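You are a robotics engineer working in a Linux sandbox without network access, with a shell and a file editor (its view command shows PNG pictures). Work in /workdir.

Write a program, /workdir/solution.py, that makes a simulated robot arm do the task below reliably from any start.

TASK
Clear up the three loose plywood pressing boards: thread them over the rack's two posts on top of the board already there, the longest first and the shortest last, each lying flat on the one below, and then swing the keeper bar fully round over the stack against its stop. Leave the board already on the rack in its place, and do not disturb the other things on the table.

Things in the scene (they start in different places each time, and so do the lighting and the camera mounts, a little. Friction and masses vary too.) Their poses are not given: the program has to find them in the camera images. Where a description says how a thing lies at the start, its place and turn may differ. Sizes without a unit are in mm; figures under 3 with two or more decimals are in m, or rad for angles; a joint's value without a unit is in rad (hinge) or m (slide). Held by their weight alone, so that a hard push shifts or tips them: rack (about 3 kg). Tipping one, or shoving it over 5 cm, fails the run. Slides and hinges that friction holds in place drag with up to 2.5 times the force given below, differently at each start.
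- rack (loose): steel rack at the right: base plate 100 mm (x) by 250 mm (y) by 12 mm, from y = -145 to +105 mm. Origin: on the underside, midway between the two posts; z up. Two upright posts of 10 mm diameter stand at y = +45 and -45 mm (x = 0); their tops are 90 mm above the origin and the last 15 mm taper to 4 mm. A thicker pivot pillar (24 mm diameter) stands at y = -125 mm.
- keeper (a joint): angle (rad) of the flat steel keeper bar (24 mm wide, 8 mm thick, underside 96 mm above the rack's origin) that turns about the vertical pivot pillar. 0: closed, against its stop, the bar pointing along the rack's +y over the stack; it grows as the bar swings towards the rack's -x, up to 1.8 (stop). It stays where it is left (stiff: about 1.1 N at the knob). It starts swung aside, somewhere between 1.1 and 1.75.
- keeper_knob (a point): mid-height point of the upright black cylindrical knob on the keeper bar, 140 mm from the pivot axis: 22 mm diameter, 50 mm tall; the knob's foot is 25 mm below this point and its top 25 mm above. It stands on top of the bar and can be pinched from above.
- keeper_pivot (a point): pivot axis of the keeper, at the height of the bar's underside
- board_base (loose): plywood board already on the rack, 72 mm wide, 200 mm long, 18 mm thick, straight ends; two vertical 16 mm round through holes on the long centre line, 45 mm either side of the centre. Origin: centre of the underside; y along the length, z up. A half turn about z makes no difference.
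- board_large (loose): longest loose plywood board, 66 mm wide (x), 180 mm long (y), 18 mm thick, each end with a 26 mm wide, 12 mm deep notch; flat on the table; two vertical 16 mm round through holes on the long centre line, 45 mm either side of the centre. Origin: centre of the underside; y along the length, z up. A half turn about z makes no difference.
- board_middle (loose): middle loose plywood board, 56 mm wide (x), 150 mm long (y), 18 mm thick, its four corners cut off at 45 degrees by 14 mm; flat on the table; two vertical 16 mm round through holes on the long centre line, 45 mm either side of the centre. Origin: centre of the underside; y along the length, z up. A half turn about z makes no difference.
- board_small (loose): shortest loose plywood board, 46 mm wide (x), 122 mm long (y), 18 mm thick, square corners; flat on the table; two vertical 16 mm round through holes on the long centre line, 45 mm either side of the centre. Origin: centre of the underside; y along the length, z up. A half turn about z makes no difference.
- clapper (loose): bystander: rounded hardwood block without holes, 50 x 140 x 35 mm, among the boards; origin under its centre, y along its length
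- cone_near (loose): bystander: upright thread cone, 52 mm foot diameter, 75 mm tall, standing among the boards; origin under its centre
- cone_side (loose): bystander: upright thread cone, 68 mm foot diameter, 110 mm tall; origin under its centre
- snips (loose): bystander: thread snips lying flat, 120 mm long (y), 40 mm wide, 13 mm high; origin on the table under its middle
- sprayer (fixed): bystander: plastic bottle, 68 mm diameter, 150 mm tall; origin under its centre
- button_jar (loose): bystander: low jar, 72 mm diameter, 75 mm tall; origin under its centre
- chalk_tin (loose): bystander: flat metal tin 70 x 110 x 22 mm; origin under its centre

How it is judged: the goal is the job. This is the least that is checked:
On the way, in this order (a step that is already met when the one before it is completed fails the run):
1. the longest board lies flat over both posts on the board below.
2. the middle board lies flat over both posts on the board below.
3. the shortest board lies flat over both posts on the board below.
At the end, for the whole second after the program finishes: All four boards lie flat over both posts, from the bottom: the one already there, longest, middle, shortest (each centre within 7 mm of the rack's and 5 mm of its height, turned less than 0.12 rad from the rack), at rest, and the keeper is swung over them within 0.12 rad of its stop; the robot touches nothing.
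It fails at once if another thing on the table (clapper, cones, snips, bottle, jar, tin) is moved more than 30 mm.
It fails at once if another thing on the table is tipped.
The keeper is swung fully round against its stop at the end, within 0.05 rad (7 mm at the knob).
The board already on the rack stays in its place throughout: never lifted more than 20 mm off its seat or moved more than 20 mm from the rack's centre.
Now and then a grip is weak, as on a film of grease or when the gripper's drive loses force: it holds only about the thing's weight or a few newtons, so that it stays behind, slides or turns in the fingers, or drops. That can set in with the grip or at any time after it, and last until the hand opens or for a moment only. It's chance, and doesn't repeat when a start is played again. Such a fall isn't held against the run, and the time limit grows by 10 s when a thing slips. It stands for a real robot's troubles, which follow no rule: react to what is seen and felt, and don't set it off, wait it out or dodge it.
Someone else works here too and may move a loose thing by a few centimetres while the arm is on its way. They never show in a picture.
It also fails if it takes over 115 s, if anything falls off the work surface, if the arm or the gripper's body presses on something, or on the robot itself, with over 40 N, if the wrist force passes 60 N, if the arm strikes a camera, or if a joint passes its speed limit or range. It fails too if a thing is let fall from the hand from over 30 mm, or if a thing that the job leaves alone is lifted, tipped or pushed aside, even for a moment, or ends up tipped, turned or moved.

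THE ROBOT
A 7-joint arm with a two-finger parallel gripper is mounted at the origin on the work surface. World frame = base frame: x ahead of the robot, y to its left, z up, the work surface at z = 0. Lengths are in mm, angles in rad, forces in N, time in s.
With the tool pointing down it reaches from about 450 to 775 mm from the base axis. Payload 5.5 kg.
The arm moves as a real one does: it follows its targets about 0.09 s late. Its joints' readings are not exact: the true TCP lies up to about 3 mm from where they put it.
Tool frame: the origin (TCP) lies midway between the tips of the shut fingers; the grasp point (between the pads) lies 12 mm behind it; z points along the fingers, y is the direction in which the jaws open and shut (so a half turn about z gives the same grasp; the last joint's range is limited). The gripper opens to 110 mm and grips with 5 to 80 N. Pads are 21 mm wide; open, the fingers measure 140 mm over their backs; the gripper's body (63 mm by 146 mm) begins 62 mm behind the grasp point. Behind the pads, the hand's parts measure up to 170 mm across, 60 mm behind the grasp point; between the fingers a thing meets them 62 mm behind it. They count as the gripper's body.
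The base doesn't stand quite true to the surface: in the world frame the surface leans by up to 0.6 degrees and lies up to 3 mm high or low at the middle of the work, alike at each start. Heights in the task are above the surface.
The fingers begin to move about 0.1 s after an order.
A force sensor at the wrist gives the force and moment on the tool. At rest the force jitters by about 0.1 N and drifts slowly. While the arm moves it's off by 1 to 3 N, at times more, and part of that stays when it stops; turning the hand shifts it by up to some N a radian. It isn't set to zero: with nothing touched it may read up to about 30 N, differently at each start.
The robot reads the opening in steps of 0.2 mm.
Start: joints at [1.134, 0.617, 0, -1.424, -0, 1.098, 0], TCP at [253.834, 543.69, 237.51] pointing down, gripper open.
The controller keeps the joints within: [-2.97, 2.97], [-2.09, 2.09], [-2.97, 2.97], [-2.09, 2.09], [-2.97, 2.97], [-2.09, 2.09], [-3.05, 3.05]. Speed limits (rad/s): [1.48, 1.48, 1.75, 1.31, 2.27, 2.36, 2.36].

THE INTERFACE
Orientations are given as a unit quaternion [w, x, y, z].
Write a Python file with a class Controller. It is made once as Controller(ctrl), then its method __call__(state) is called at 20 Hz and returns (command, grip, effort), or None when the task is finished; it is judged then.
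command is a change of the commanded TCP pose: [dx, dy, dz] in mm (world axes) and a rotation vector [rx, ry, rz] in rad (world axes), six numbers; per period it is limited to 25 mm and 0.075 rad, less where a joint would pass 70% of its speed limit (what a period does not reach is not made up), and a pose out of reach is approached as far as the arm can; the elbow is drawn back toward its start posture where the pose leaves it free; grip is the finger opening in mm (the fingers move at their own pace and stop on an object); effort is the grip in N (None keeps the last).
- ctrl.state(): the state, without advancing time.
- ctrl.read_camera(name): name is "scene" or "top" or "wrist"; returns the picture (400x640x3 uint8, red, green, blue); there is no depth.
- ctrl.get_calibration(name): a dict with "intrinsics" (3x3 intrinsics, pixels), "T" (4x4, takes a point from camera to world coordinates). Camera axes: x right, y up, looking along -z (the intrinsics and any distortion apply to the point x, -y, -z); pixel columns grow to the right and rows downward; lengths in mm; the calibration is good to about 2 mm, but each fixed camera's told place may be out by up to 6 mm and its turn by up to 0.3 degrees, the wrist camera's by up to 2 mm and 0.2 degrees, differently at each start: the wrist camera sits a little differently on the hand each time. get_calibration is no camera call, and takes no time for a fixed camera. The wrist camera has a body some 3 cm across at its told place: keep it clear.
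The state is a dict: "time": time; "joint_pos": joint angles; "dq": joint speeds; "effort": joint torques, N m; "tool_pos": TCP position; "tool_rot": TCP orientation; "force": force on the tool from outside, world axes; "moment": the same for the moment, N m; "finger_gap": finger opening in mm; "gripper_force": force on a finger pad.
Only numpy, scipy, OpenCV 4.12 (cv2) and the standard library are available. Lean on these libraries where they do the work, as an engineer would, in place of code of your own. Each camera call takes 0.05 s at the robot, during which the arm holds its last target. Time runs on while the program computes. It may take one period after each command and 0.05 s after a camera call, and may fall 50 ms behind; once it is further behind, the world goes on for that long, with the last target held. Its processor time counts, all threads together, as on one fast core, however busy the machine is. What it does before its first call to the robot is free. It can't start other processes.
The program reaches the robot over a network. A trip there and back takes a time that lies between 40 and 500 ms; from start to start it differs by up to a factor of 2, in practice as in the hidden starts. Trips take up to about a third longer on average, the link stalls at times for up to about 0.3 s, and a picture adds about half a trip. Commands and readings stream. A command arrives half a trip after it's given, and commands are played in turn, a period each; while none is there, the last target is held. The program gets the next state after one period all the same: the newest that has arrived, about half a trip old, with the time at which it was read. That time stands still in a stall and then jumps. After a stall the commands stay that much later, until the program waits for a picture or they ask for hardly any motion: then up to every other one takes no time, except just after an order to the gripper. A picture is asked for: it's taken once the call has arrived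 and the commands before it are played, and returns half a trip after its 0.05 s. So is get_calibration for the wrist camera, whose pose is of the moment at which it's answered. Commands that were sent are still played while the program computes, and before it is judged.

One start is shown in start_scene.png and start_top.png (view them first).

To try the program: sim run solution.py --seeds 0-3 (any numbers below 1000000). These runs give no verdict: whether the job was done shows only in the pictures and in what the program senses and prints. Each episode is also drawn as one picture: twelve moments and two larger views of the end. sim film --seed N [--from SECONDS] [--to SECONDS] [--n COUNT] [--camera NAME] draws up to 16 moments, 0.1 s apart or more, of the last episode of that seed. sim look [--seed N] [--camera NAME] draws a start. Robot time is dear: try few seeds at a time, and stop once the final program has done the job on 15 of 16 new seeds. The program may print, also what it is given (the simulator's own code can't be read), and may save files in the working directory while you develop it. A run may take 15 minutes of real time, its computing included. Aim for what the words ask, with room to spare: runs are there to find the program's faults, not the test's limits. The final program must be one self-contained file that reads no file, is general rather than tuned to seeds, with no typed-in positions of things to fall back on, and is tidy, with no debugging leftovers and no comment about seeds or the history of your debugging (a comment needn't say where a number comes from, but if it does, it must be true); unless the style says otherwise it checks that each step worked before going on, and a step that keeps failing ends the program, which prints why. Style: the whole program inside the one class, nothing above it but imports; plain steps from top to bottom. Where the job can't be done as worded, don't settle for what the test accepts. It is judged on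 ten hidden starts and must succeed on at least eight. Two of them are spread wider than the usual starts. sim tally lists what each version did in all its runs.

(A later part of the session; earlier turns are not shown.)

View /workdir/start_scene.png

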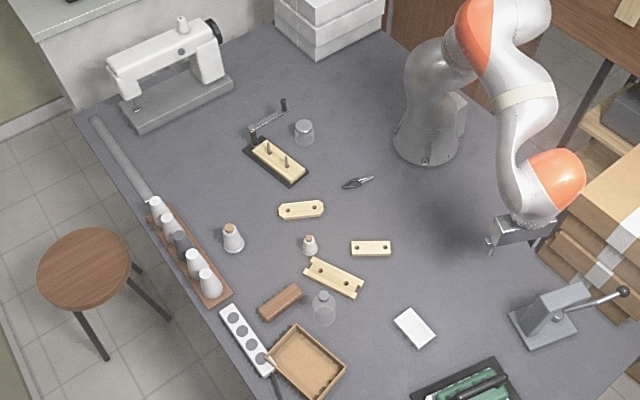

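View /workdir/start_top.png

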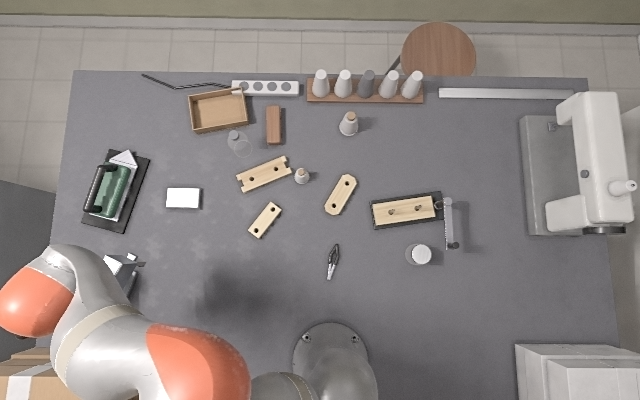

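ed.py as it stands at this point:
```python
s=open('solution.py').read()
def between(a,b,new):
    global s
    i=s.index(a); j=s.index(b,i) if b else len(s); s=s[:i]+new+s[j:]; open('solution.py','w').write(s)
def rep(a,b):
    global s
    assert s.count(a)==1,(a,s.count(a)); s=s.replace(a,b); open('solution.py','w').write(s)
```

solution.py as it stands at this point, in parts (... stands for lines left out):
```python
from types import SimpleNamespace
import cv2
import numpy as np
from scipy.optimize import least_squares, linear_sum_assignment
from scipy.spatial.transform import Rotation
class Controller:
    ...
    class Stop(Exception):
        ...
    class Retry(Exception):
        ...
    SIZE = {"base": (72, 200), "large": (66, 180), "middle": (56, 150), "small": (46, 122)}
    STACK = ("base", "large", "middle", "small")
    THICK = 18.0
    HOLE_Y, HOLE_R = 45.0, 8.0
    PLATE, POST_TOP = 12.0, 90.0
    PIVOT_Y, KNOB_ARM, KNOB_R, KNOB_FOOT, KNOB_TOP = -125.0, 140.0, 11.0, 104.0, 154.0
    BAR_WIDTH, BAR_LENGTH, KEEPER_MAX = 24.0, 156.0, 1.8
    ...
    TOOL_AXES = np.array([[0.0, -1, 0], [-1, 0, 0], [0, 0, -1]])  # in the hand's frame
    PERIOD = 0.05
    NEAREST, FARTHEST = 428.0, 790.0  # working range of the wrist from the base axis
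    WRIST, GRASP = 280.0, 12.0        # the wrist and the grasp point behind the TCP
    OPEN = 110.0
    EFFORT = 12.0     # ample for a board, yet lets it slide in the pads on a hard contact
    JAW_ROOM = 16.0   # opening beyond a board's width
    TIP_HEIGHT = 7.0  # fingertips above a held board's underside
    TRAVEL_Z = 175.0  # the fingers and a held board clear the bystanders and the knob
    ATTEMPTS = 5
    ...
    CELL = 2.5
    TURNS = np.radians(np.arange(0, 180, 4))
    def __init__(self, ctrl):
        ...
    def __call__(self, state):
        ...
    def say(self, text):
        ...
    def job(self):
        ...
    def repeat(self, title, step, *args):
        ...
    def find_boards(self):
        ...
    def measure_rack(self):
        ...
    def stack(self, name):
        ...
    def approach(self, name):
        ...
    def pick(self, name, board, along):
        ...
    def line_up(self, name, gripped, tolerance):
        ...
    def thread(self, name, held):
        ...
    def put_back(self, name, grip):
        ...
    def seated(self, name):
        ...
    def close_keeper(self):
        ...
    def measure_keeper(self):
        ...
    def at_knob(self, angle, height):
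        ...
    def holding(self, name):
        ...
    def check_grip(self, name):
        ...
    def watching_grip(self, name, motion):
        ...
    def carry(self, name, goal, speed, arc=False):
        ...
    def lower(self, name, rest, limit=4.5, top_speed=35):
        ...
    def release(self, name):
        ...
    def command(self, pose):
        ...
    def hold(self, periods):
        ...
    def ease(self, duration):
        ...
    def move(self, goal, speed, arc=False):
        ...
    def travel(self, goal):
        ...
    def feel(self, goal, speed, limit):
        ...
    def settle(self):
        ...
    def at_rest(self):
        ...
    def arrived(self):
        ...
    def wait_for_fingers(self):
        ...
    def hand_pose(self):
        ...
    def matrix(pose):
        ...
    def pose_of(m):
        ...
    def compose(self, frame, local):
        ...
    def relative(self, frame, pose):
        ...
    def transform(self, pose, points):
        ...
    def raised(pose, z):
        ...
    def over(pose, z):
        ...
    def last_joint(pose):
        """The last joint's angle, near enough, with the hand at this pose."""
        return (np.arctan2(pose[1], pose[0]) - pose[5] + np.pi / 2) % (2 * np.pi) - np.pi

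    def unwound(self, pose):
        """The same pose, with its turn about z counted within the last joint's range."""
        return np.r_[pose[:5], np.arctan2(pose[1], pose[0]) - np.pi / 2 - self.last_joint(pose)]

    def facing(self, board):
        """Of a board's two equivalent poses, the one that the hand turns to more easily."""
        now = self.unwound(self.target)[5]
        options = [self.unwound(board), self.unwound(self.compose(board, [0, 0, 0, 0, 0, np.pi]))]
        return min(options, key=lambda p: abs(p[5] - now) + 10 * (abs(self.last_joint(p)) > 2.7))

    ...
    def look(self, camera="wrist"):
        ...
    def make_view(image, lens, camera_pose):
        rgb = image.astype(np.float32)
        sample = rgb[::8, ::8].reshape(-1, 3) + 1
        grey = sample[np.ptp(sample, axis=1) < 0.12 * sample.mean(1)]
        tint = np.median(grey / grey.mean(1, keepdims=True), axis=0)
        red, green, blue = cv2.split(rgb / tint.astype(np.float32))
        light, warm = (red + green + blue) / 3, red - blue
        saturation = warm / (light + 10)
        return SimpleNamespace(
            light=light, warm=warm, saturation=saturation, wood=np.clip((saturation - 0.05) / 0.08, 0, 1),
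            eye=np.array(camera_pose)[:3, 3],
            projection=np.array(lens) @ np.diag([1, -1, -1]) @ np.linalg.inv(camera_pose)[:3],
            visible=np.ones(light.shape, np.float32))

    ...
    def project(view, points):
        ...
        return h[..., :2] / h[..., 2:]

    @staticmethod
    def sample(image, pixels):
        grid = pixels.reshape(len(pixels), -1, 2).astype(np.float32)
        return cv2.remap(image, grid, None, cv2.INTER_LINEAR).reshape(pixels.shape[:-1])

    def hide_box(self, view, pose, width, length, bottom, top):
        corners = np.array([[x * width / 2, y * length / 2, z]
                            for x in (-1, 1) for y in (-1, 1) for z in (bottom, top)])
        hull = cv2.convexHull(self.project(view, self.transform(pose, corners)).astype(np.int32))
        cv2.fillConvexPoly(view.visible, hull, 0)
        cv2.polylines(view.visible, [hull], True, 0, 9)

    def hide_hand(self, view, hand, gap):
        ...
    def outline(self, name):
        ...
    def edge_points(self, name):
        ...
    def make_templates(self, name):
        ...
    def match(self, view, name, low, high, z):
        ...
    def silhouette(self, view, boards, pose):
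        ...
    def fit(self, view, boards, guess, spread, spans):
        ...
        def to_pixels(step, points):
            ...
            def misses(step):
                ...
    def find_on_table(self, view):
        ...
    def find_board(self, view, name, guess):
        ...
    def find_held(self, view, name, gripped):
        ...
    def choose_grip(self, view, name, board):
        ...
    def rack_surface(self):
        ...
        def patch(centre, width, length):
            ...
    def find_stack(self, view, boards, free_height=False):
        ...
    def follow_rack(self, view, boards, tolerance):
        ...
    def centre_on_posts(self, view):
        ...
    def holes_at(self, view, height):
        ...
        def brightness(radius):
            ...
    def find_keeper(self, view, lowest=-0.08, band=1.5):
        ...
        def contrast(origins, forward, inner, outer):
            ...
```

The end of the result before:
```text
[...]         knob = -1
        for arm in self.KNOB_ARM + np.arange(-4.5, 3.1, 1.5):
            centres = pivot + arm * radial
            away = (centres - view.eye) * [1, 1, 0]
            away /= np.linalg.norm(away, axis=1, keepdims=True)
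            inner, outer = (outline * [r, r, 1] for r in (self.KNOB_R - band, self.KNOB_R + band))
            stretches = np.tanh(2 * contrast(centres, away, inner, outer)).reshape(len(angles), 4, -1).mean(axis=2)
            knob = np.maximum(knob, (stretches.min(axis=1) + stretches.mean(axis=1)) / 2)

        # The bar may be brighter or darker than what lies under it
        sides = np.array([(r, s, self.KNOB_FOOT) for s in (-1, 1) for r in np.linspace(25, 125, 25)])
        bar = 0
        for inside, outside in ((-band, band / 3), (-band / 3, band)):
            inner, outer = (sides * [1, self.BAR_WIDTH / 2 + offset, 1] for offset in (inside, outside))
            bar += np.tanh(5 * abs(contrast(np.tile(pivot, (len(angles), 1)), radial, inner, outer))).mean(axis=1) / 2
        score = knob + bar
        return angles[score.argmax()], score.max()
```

```bash
cd /workdir; python3 - <<'E'
from ed import *
rep('''        rgb = image.astype(np.float32)
        sample = rgb[::8, ::8].reshape(-1, 3) + 1
        grey = sample[np.ptp(sample, axis=1) < 0.12 * sample.mean(1)]
''','''        """A picture's projection and its maps, white-balanced on the grey table; wood is warm (red over blue)."""
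        rgb = image.astype(np.float32)
        sample = rgb[::8, ::8].reshape(-1, 3) + 1
        colour = np.ptp(sample, axis=1) / sample.mean(1)
        grey = sample[colour <= max(0.12, np.quantile(colour, 0.3))]
''')
rep('''    def hide_box(self, view, pose, width, length, bottom, top):
''','''    def hide_box(self, view, pose, width, length, bottom, top):
        """Marks the pixels that a box covers as not visible."""
''')
rep('''    def facing(self, board):''','''    def facing(self, board):''')
E
md5sum solution.py; sim run solution.py --seeds 200-207 | grep -v ": done"
```

```text
bbc96b1ff0fd3e569ac5c7d9218682f2  solution.py
seed 200: ran (76.08 s, 2.67 s of it while the program computed)
  peaks (forces smoothed over 0.04 s; joint_speed as a share of its limit): {'wrist_N': 23.73, 'joint_speed': 0.62}
  printed:
    [ 74.5 s] the keeper is seen at 0.004 rad
seed 201: ran (83.55 s, 2.39 s of it while the program computed)
  peaks (forces smoothed over 0.04 s; joint_speed as a share of its limit): {'wrist_N': 25.63, 'joint_speed': 0.44}
  printed:
    [ 51.3 s] stacking the small board: it slipped from the fingers
    [ 82.1 s] the keeper is seen at -0.004 rad
seed 202: ran (77.08 s, 2.33 s of it while the program computed)
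  peaks (forces smoothed over 0.04 s; joint_speed as a share of its limit): {'wrist_N': 24.44, 'joint_speed': 0.47}
  printed:
    [ 75.6 s] the keeper is seen at 0.000 rad
seed 203: ran (78.79 s, 2.69 s of it while the program computed)
  peaks (forces smoothed over 0.04 s; joint_speed as a share of its limit): {'wrist_N': 23.46, 'joint_speed': 0.56}; upsets: ['board_large was moved 23 mm at 6.9 s']
  printed:
    [ 77.3 s] the keeper is seen at -0.004 rad
seed 204: ran (80.95 s, 2.53 s of it while the program computed)
  peaks (forces smoothed over 0.04 s; joint_speed as a share of its limit): {'wrist_N': 23.15, 'joint_speed': 0.48}
  printed:
    [ 79.4 s] the keeper is seen at 0.004 rad
seed 205: ran (78.51 s, 2.39 s of it while the program computed)
  peaks (forces smoothed over 0.04 s; joint_speed as a share of its limit): {'wrist_N': 23.49, 'joint_speed': 0.58}; upsets: ['board_large was moved 21 mm at 3.3 s']
  printed:
    [ 76.9 s] the keeper is seen at 0.008 rad
seed 206: ran (89.25 s, 2.45 s of it while the program computed)
  peaks (forces smoothed over 0.04 s; joint_speed as a share of its limit): {'wrist_N': 22.92, 'joint_speed': 0.62}; upsets: ['board_large was moved 22 mm at 6.8 s']
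  printed:
    [ 33.6 s] stacking the middle board: it slipped from the fingers
    [ 87.7 s] the keeper is seen at 0.000 rad
seed 207: ran (80.6 s, 2.63 s of it while the program computed)
  peaks (forces smoothed over 0.04 s; joint_speed as a share of its limit): {'wrist_N': 24.78, 'joint_speed': 0.66}; upsets: ['board_large was moved 16 mm at 2.4 s']
  printed:
    [ 79.1 s] the keeper is seen at 0.012 rad
seed 200 drawn, picture: /workdir/pics/film_33_200.png
seed 201 drawn, picture: /workdir/pics/film_33_201.png
seed 202 drawn, picture: /workdir/pics/film_33_202.png
seed 203 drawn, picture: /workdir/pics/film_33_203.png
seed 204 drawn, picture: /workdir/pics/film_33_204.png
seed 205 drawn, picture: /workdir/pics/film_33_205.png
seed 206 drawn, picture: /workdir/pics/film_33_206.png
seed 207 drawn, picture: /workdir/pics/film_33_207.png
8 run
```

```bash
cd /workdir; cat > ends.py <<'E'
import sys,glob,cv2,numpy as np,os
W=[]
for s in range(int(sys.argv[1]),int(sys.argv[2])+1):
    f=max(glob.glob(f'pics/film_*_{s}.png'),key=os.path.getmtime); im=cv2.imread(f)
    a=im[675:1125,150:450]; b=cv2.resize(im[0:225,0:300],(300,225)); c=im[450:675,900:1200]
    t=np.hstack([a,np.vstack([b,c])]).copy(); cv2.putText(t,str(s),(5,440),0,.8,(0,255,255),2); W.append(t)
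while len(W)%3: W.append(W[0]*0)
cv2.imwrite('m.png',np.vstack([np.hstack(W[i:i+3]) for i in range(0,len(W),3)]))
E
python3 ends.py 200 207; sim tally | tail -2
```

View /workdir/m.png

```text
version 11, dev.py: 3 runs, on seeds 41,53,152; peak wrist force 24 N, highest fall 0 mm, largest shift of a thing to be left alone 0 mm
version 12, solution.py as it stands: 8 runs, on seeds 200-207; peak wrist force 26 N, highest fall 0 mm, largest shift of a thing to be left alone 0 mm
```

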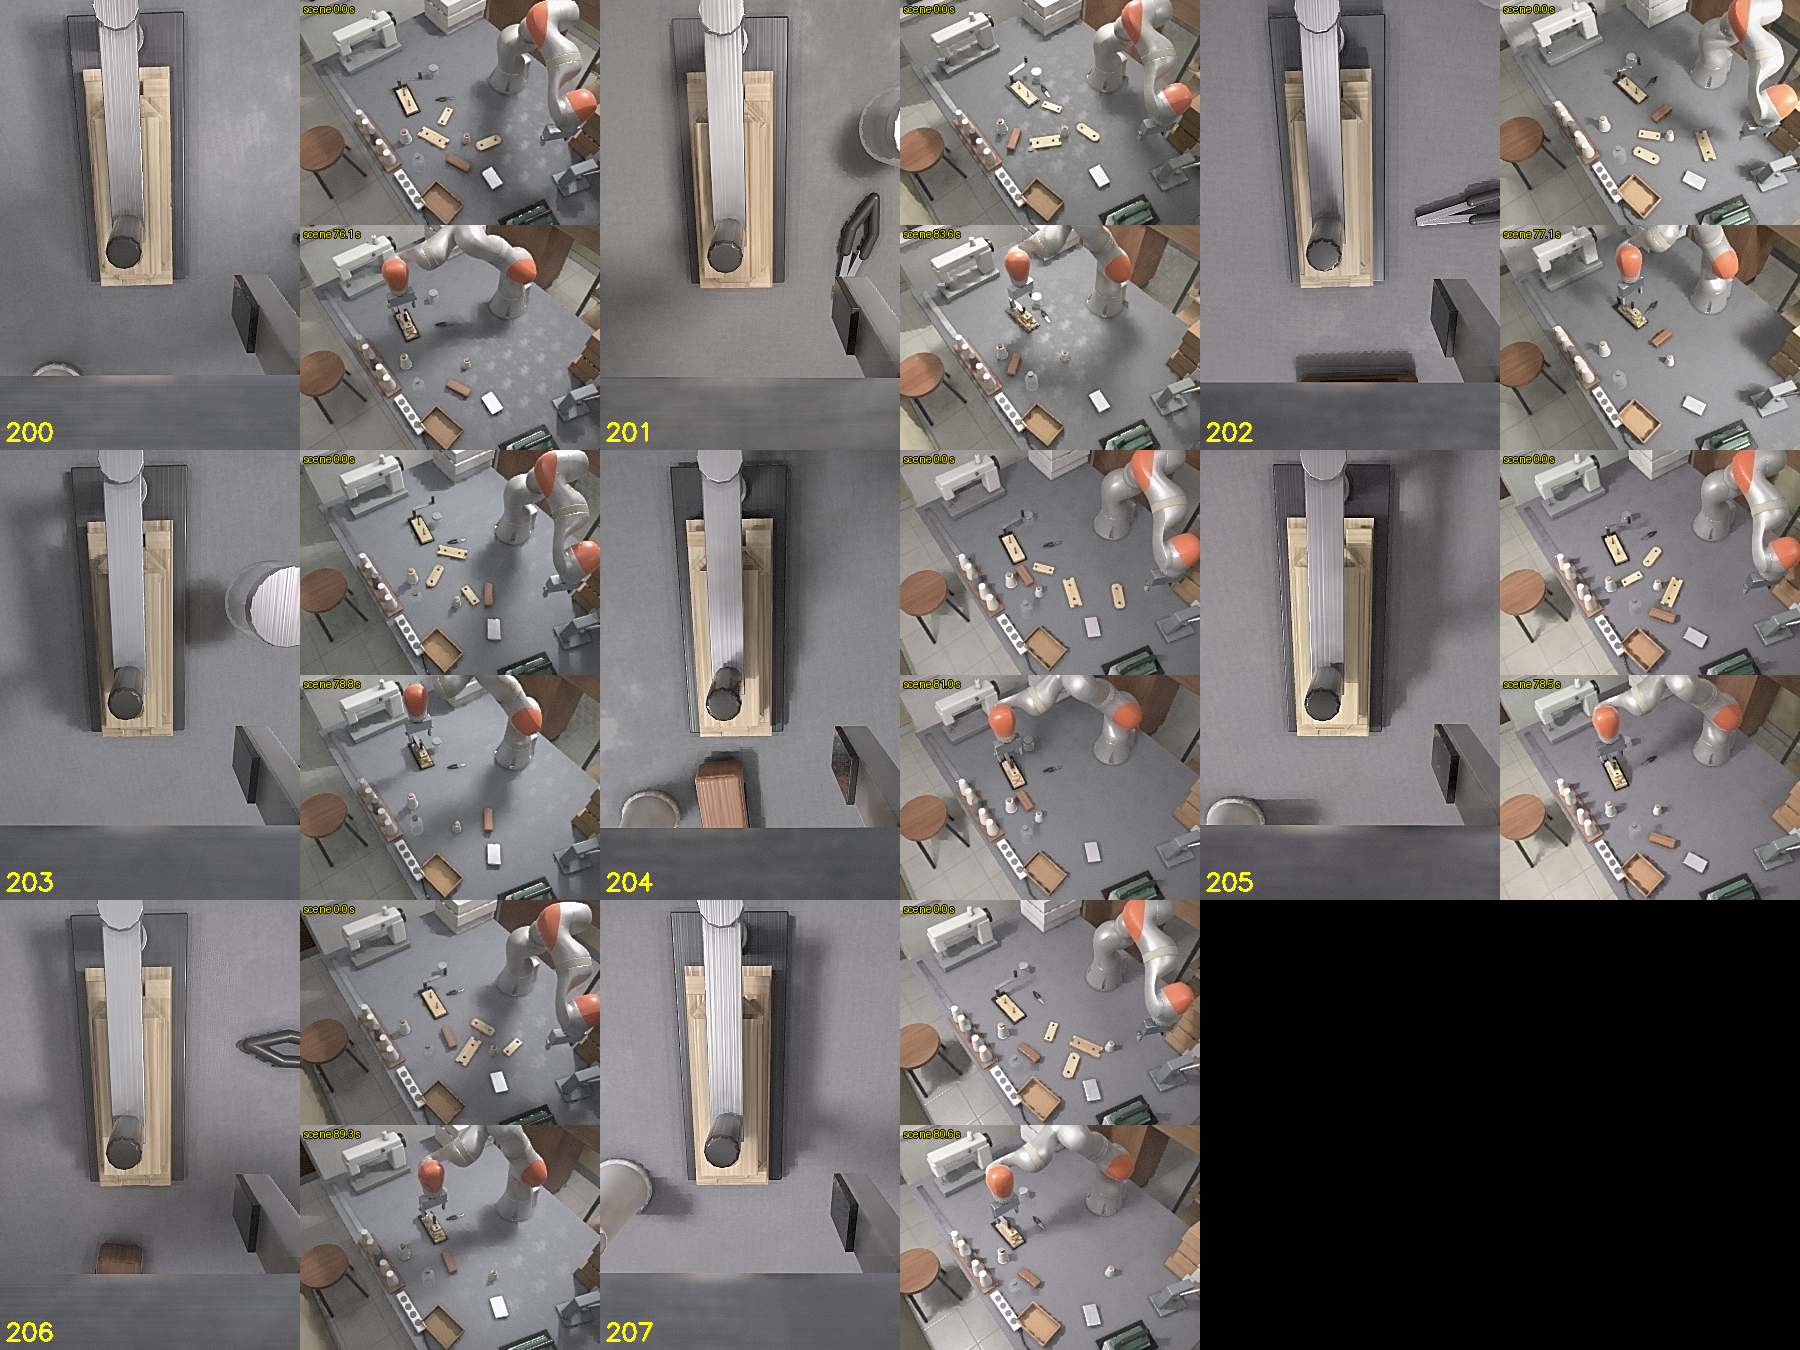

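```bash
cd /workdir; sim run solution.py --seeds 60,109,208,209,210,211,212,213 > out.txt; grep -v ": done" out.txt; grep -c "closing the keeper: done" out.txt; sed -i 's/for s in range(int(sys.argv\[1\]),int(sys.argv\[2\])+1)/for s in sys.argv[1:]/' ends.py; python3 ends.py 60 109 208 209 210 211 212 213; sim tally | tail -1
```

View /workdir/m.png

```text
seed 60: ran (75.86 s, 2.23 s of it while the program computed)
  peaks (forces smoothed over 0.04 s; joint_speed as a share of its limit): {'wrist_N': 22.22, 'joint_speed': 0.62}
  printed:
    [ 74.4 s] the keeper is seen at 0.000 rad
seed 109: ran (85.37 s, 2.2 s of it while the program computed)
  peaks (forces smoothed over 0.04 s; joint_speed as a share of its limit): {'wrist_N': 25.44, 'joint_speed': 0.59}
  printed:
    [ 13.8 s] stacking the large board: it slipped from the fingers
    [ 83.9 s] the keeper is seen at -0.008 rad
seed 208: ran (78.28 s, 2.06 s of it while the program computed)
  peaks (forces smoothed over 0.04 s; joint_speed as a share of its limit): {'wrist_N': 21.97, 'joint_speed': 0.64}
  printed:
    [ 76.7 s] the keeper is seen at 0.004 rad
seed 209: ran (74.88 s, 2.22 s of it while the program computed)
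  peaks (forces smoothed over 0.04 s; joint_speed as a share of its limit): {'wrist_N': 25.28, 'joint_speed': 0.42}
  printed:
    [ 73.3 s] the keeper is seen at 0.000 rad
seed 210: ran (77.59 s, 2.43 s of it while the program computed)
  peaks (forces smoothed over 0.04 s; joint_speed as a share of its limit): {'wrist_N': 23.79, 'joint_speed': 0.6}; upsets: ['board_large was moved 23 mm at 2.6 s']
  printed:
    [ 76.1 s] the keeper is seen at 0.004 rad
seed 211: ran (101.14 s, 2.39 s of it while the program computed)
  peaks (forces smoothed over 0.04 s; joint_speed as a share of its limit): {'wrist_N': 21.5, 'joint_speed': 0.65}; upsets: ['board_large was moved 22 mm at 7.0 s']
  printed:
    [ 34.3 s] stacking the middle board: it slipped from the fingers
    [ 43.6 s] stacking the middle board: it slipped from the fingers
    [ 99.6 s] the keeper is seen at 0.000 rad
seed 212: ran (79.34 s, 2.17 s of it while the program computed)
  peaks (forces smoothed over 0.04 s; joint_speed as a share of its limit): {'wrist_N': 23.5, 'joint_speed': 0.49}
  printed:
    [ 77.8 s] the keeper is seen at 0.004 rad
seed 213: ran (74.65 s, 2.43 s of it while the program computed)
  peaks (forces smoothed over 0.04 s; joint_speed as a share of its limit): {'wrist_N': 25.85, 'joint_speed': 0.7}
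  printed:
    [ 73.2 s] the keeper is seen at 0.008 rad
seed 60 drawn, picture: /workdir/pics/film_41_60.png
seed 109 drawn, picture: /workdir/pics/film_41_109.png
seed 208 drawn, picture: /workdir/pics/film_41_208.png
seed 209 drawn, picture: /workdir/pics/film_41_209.png
seed 210 drawn, picture: /workdir/pics/film_41_210.png
seed 211 drawn, picture: /workdir/pics/film_41_211.png
seed 212 drawn, picture: /workdir/pics/film_41_212.png
seed 213 drawn, picture: /workdir/pics/film_41_213.png
8 run
8
version 12, solution.py as it stands: 16 runs, on seeds 60,109,200-213; peak wrist force 26 N, highest fall 103 mm, largest shift of a thing to be left alone 0 mm
```

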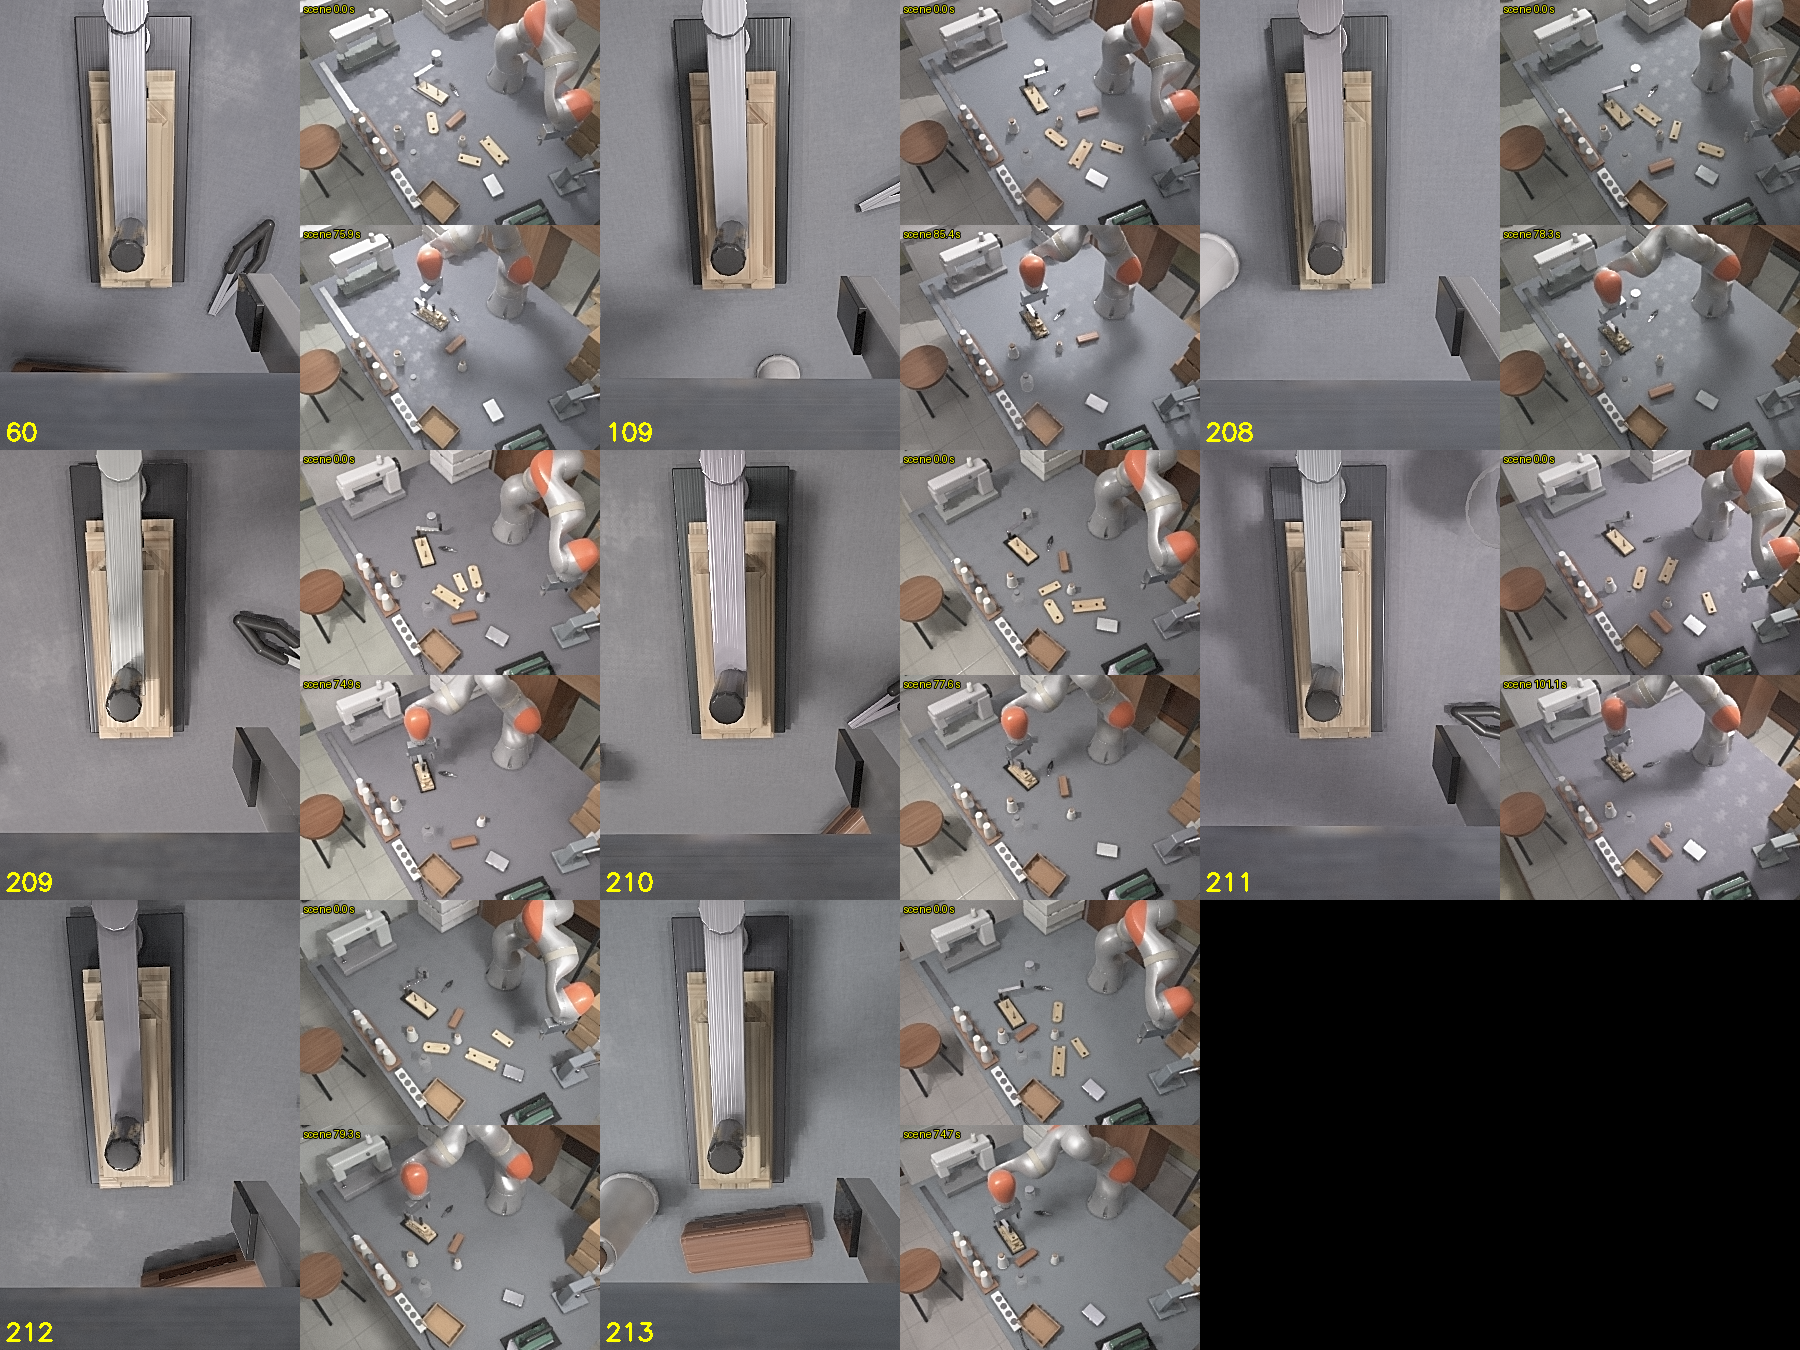

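```bash
cd /workdir; a=$(sim film --seed 211 --from 33.3 --to 34.7 --n 8 --camera wrist | awk '{print $2}'); b=$(sim film --seed 211 --from 42.6 --to 44 --n 8 --camera wrist| awk '{print $2}'); c=$(sim film --seed 109 --from 12.8 --to 14.2 --n 8 --camera wrist| awk '{print $2}'); python3 -c "
import cv2,numpy as np
cv2.imwrite('m.png',np.hstack([cv2.resize(cv2.imread(f),None,fx=.55,fy=.55) for f in '$a $b $c'.split()]))"; md5sum solution.py; wc -l solution.py; grep -nE "open\(|seed|pickle" solution.py
```

View /workdir/m.png

```text
bbc96b1ff0fd3e569ac5c7d9218682f2  solution.py
859 solution.py
```

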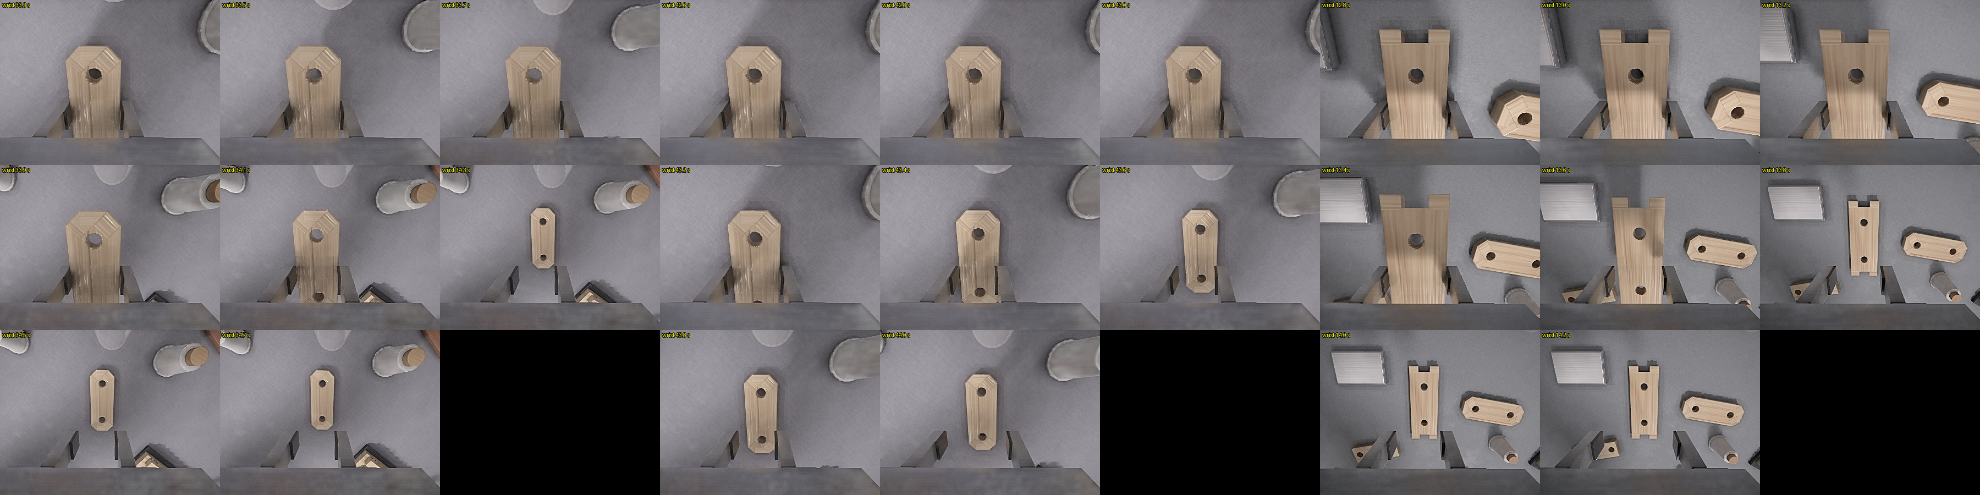

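```bash
cd /workdir; rm -rf d looks __pycache__ t[0-9]*.py v.py off.py ed.py edit.py ends.py show.py plot.py probe.py dev*.py *.txt *.sh a.png b.png m.png m2.png; ls; sim tally | tail -1
```

```text
pics
solution.py
start_scene.png
start_top.png
version 12, solution.py as it stands: 16 runs, on seeds 60,109,200-213; peak wrist force 26 N, highest fall 103 mm, largest shift of a thing to be left alone 0 mm
```

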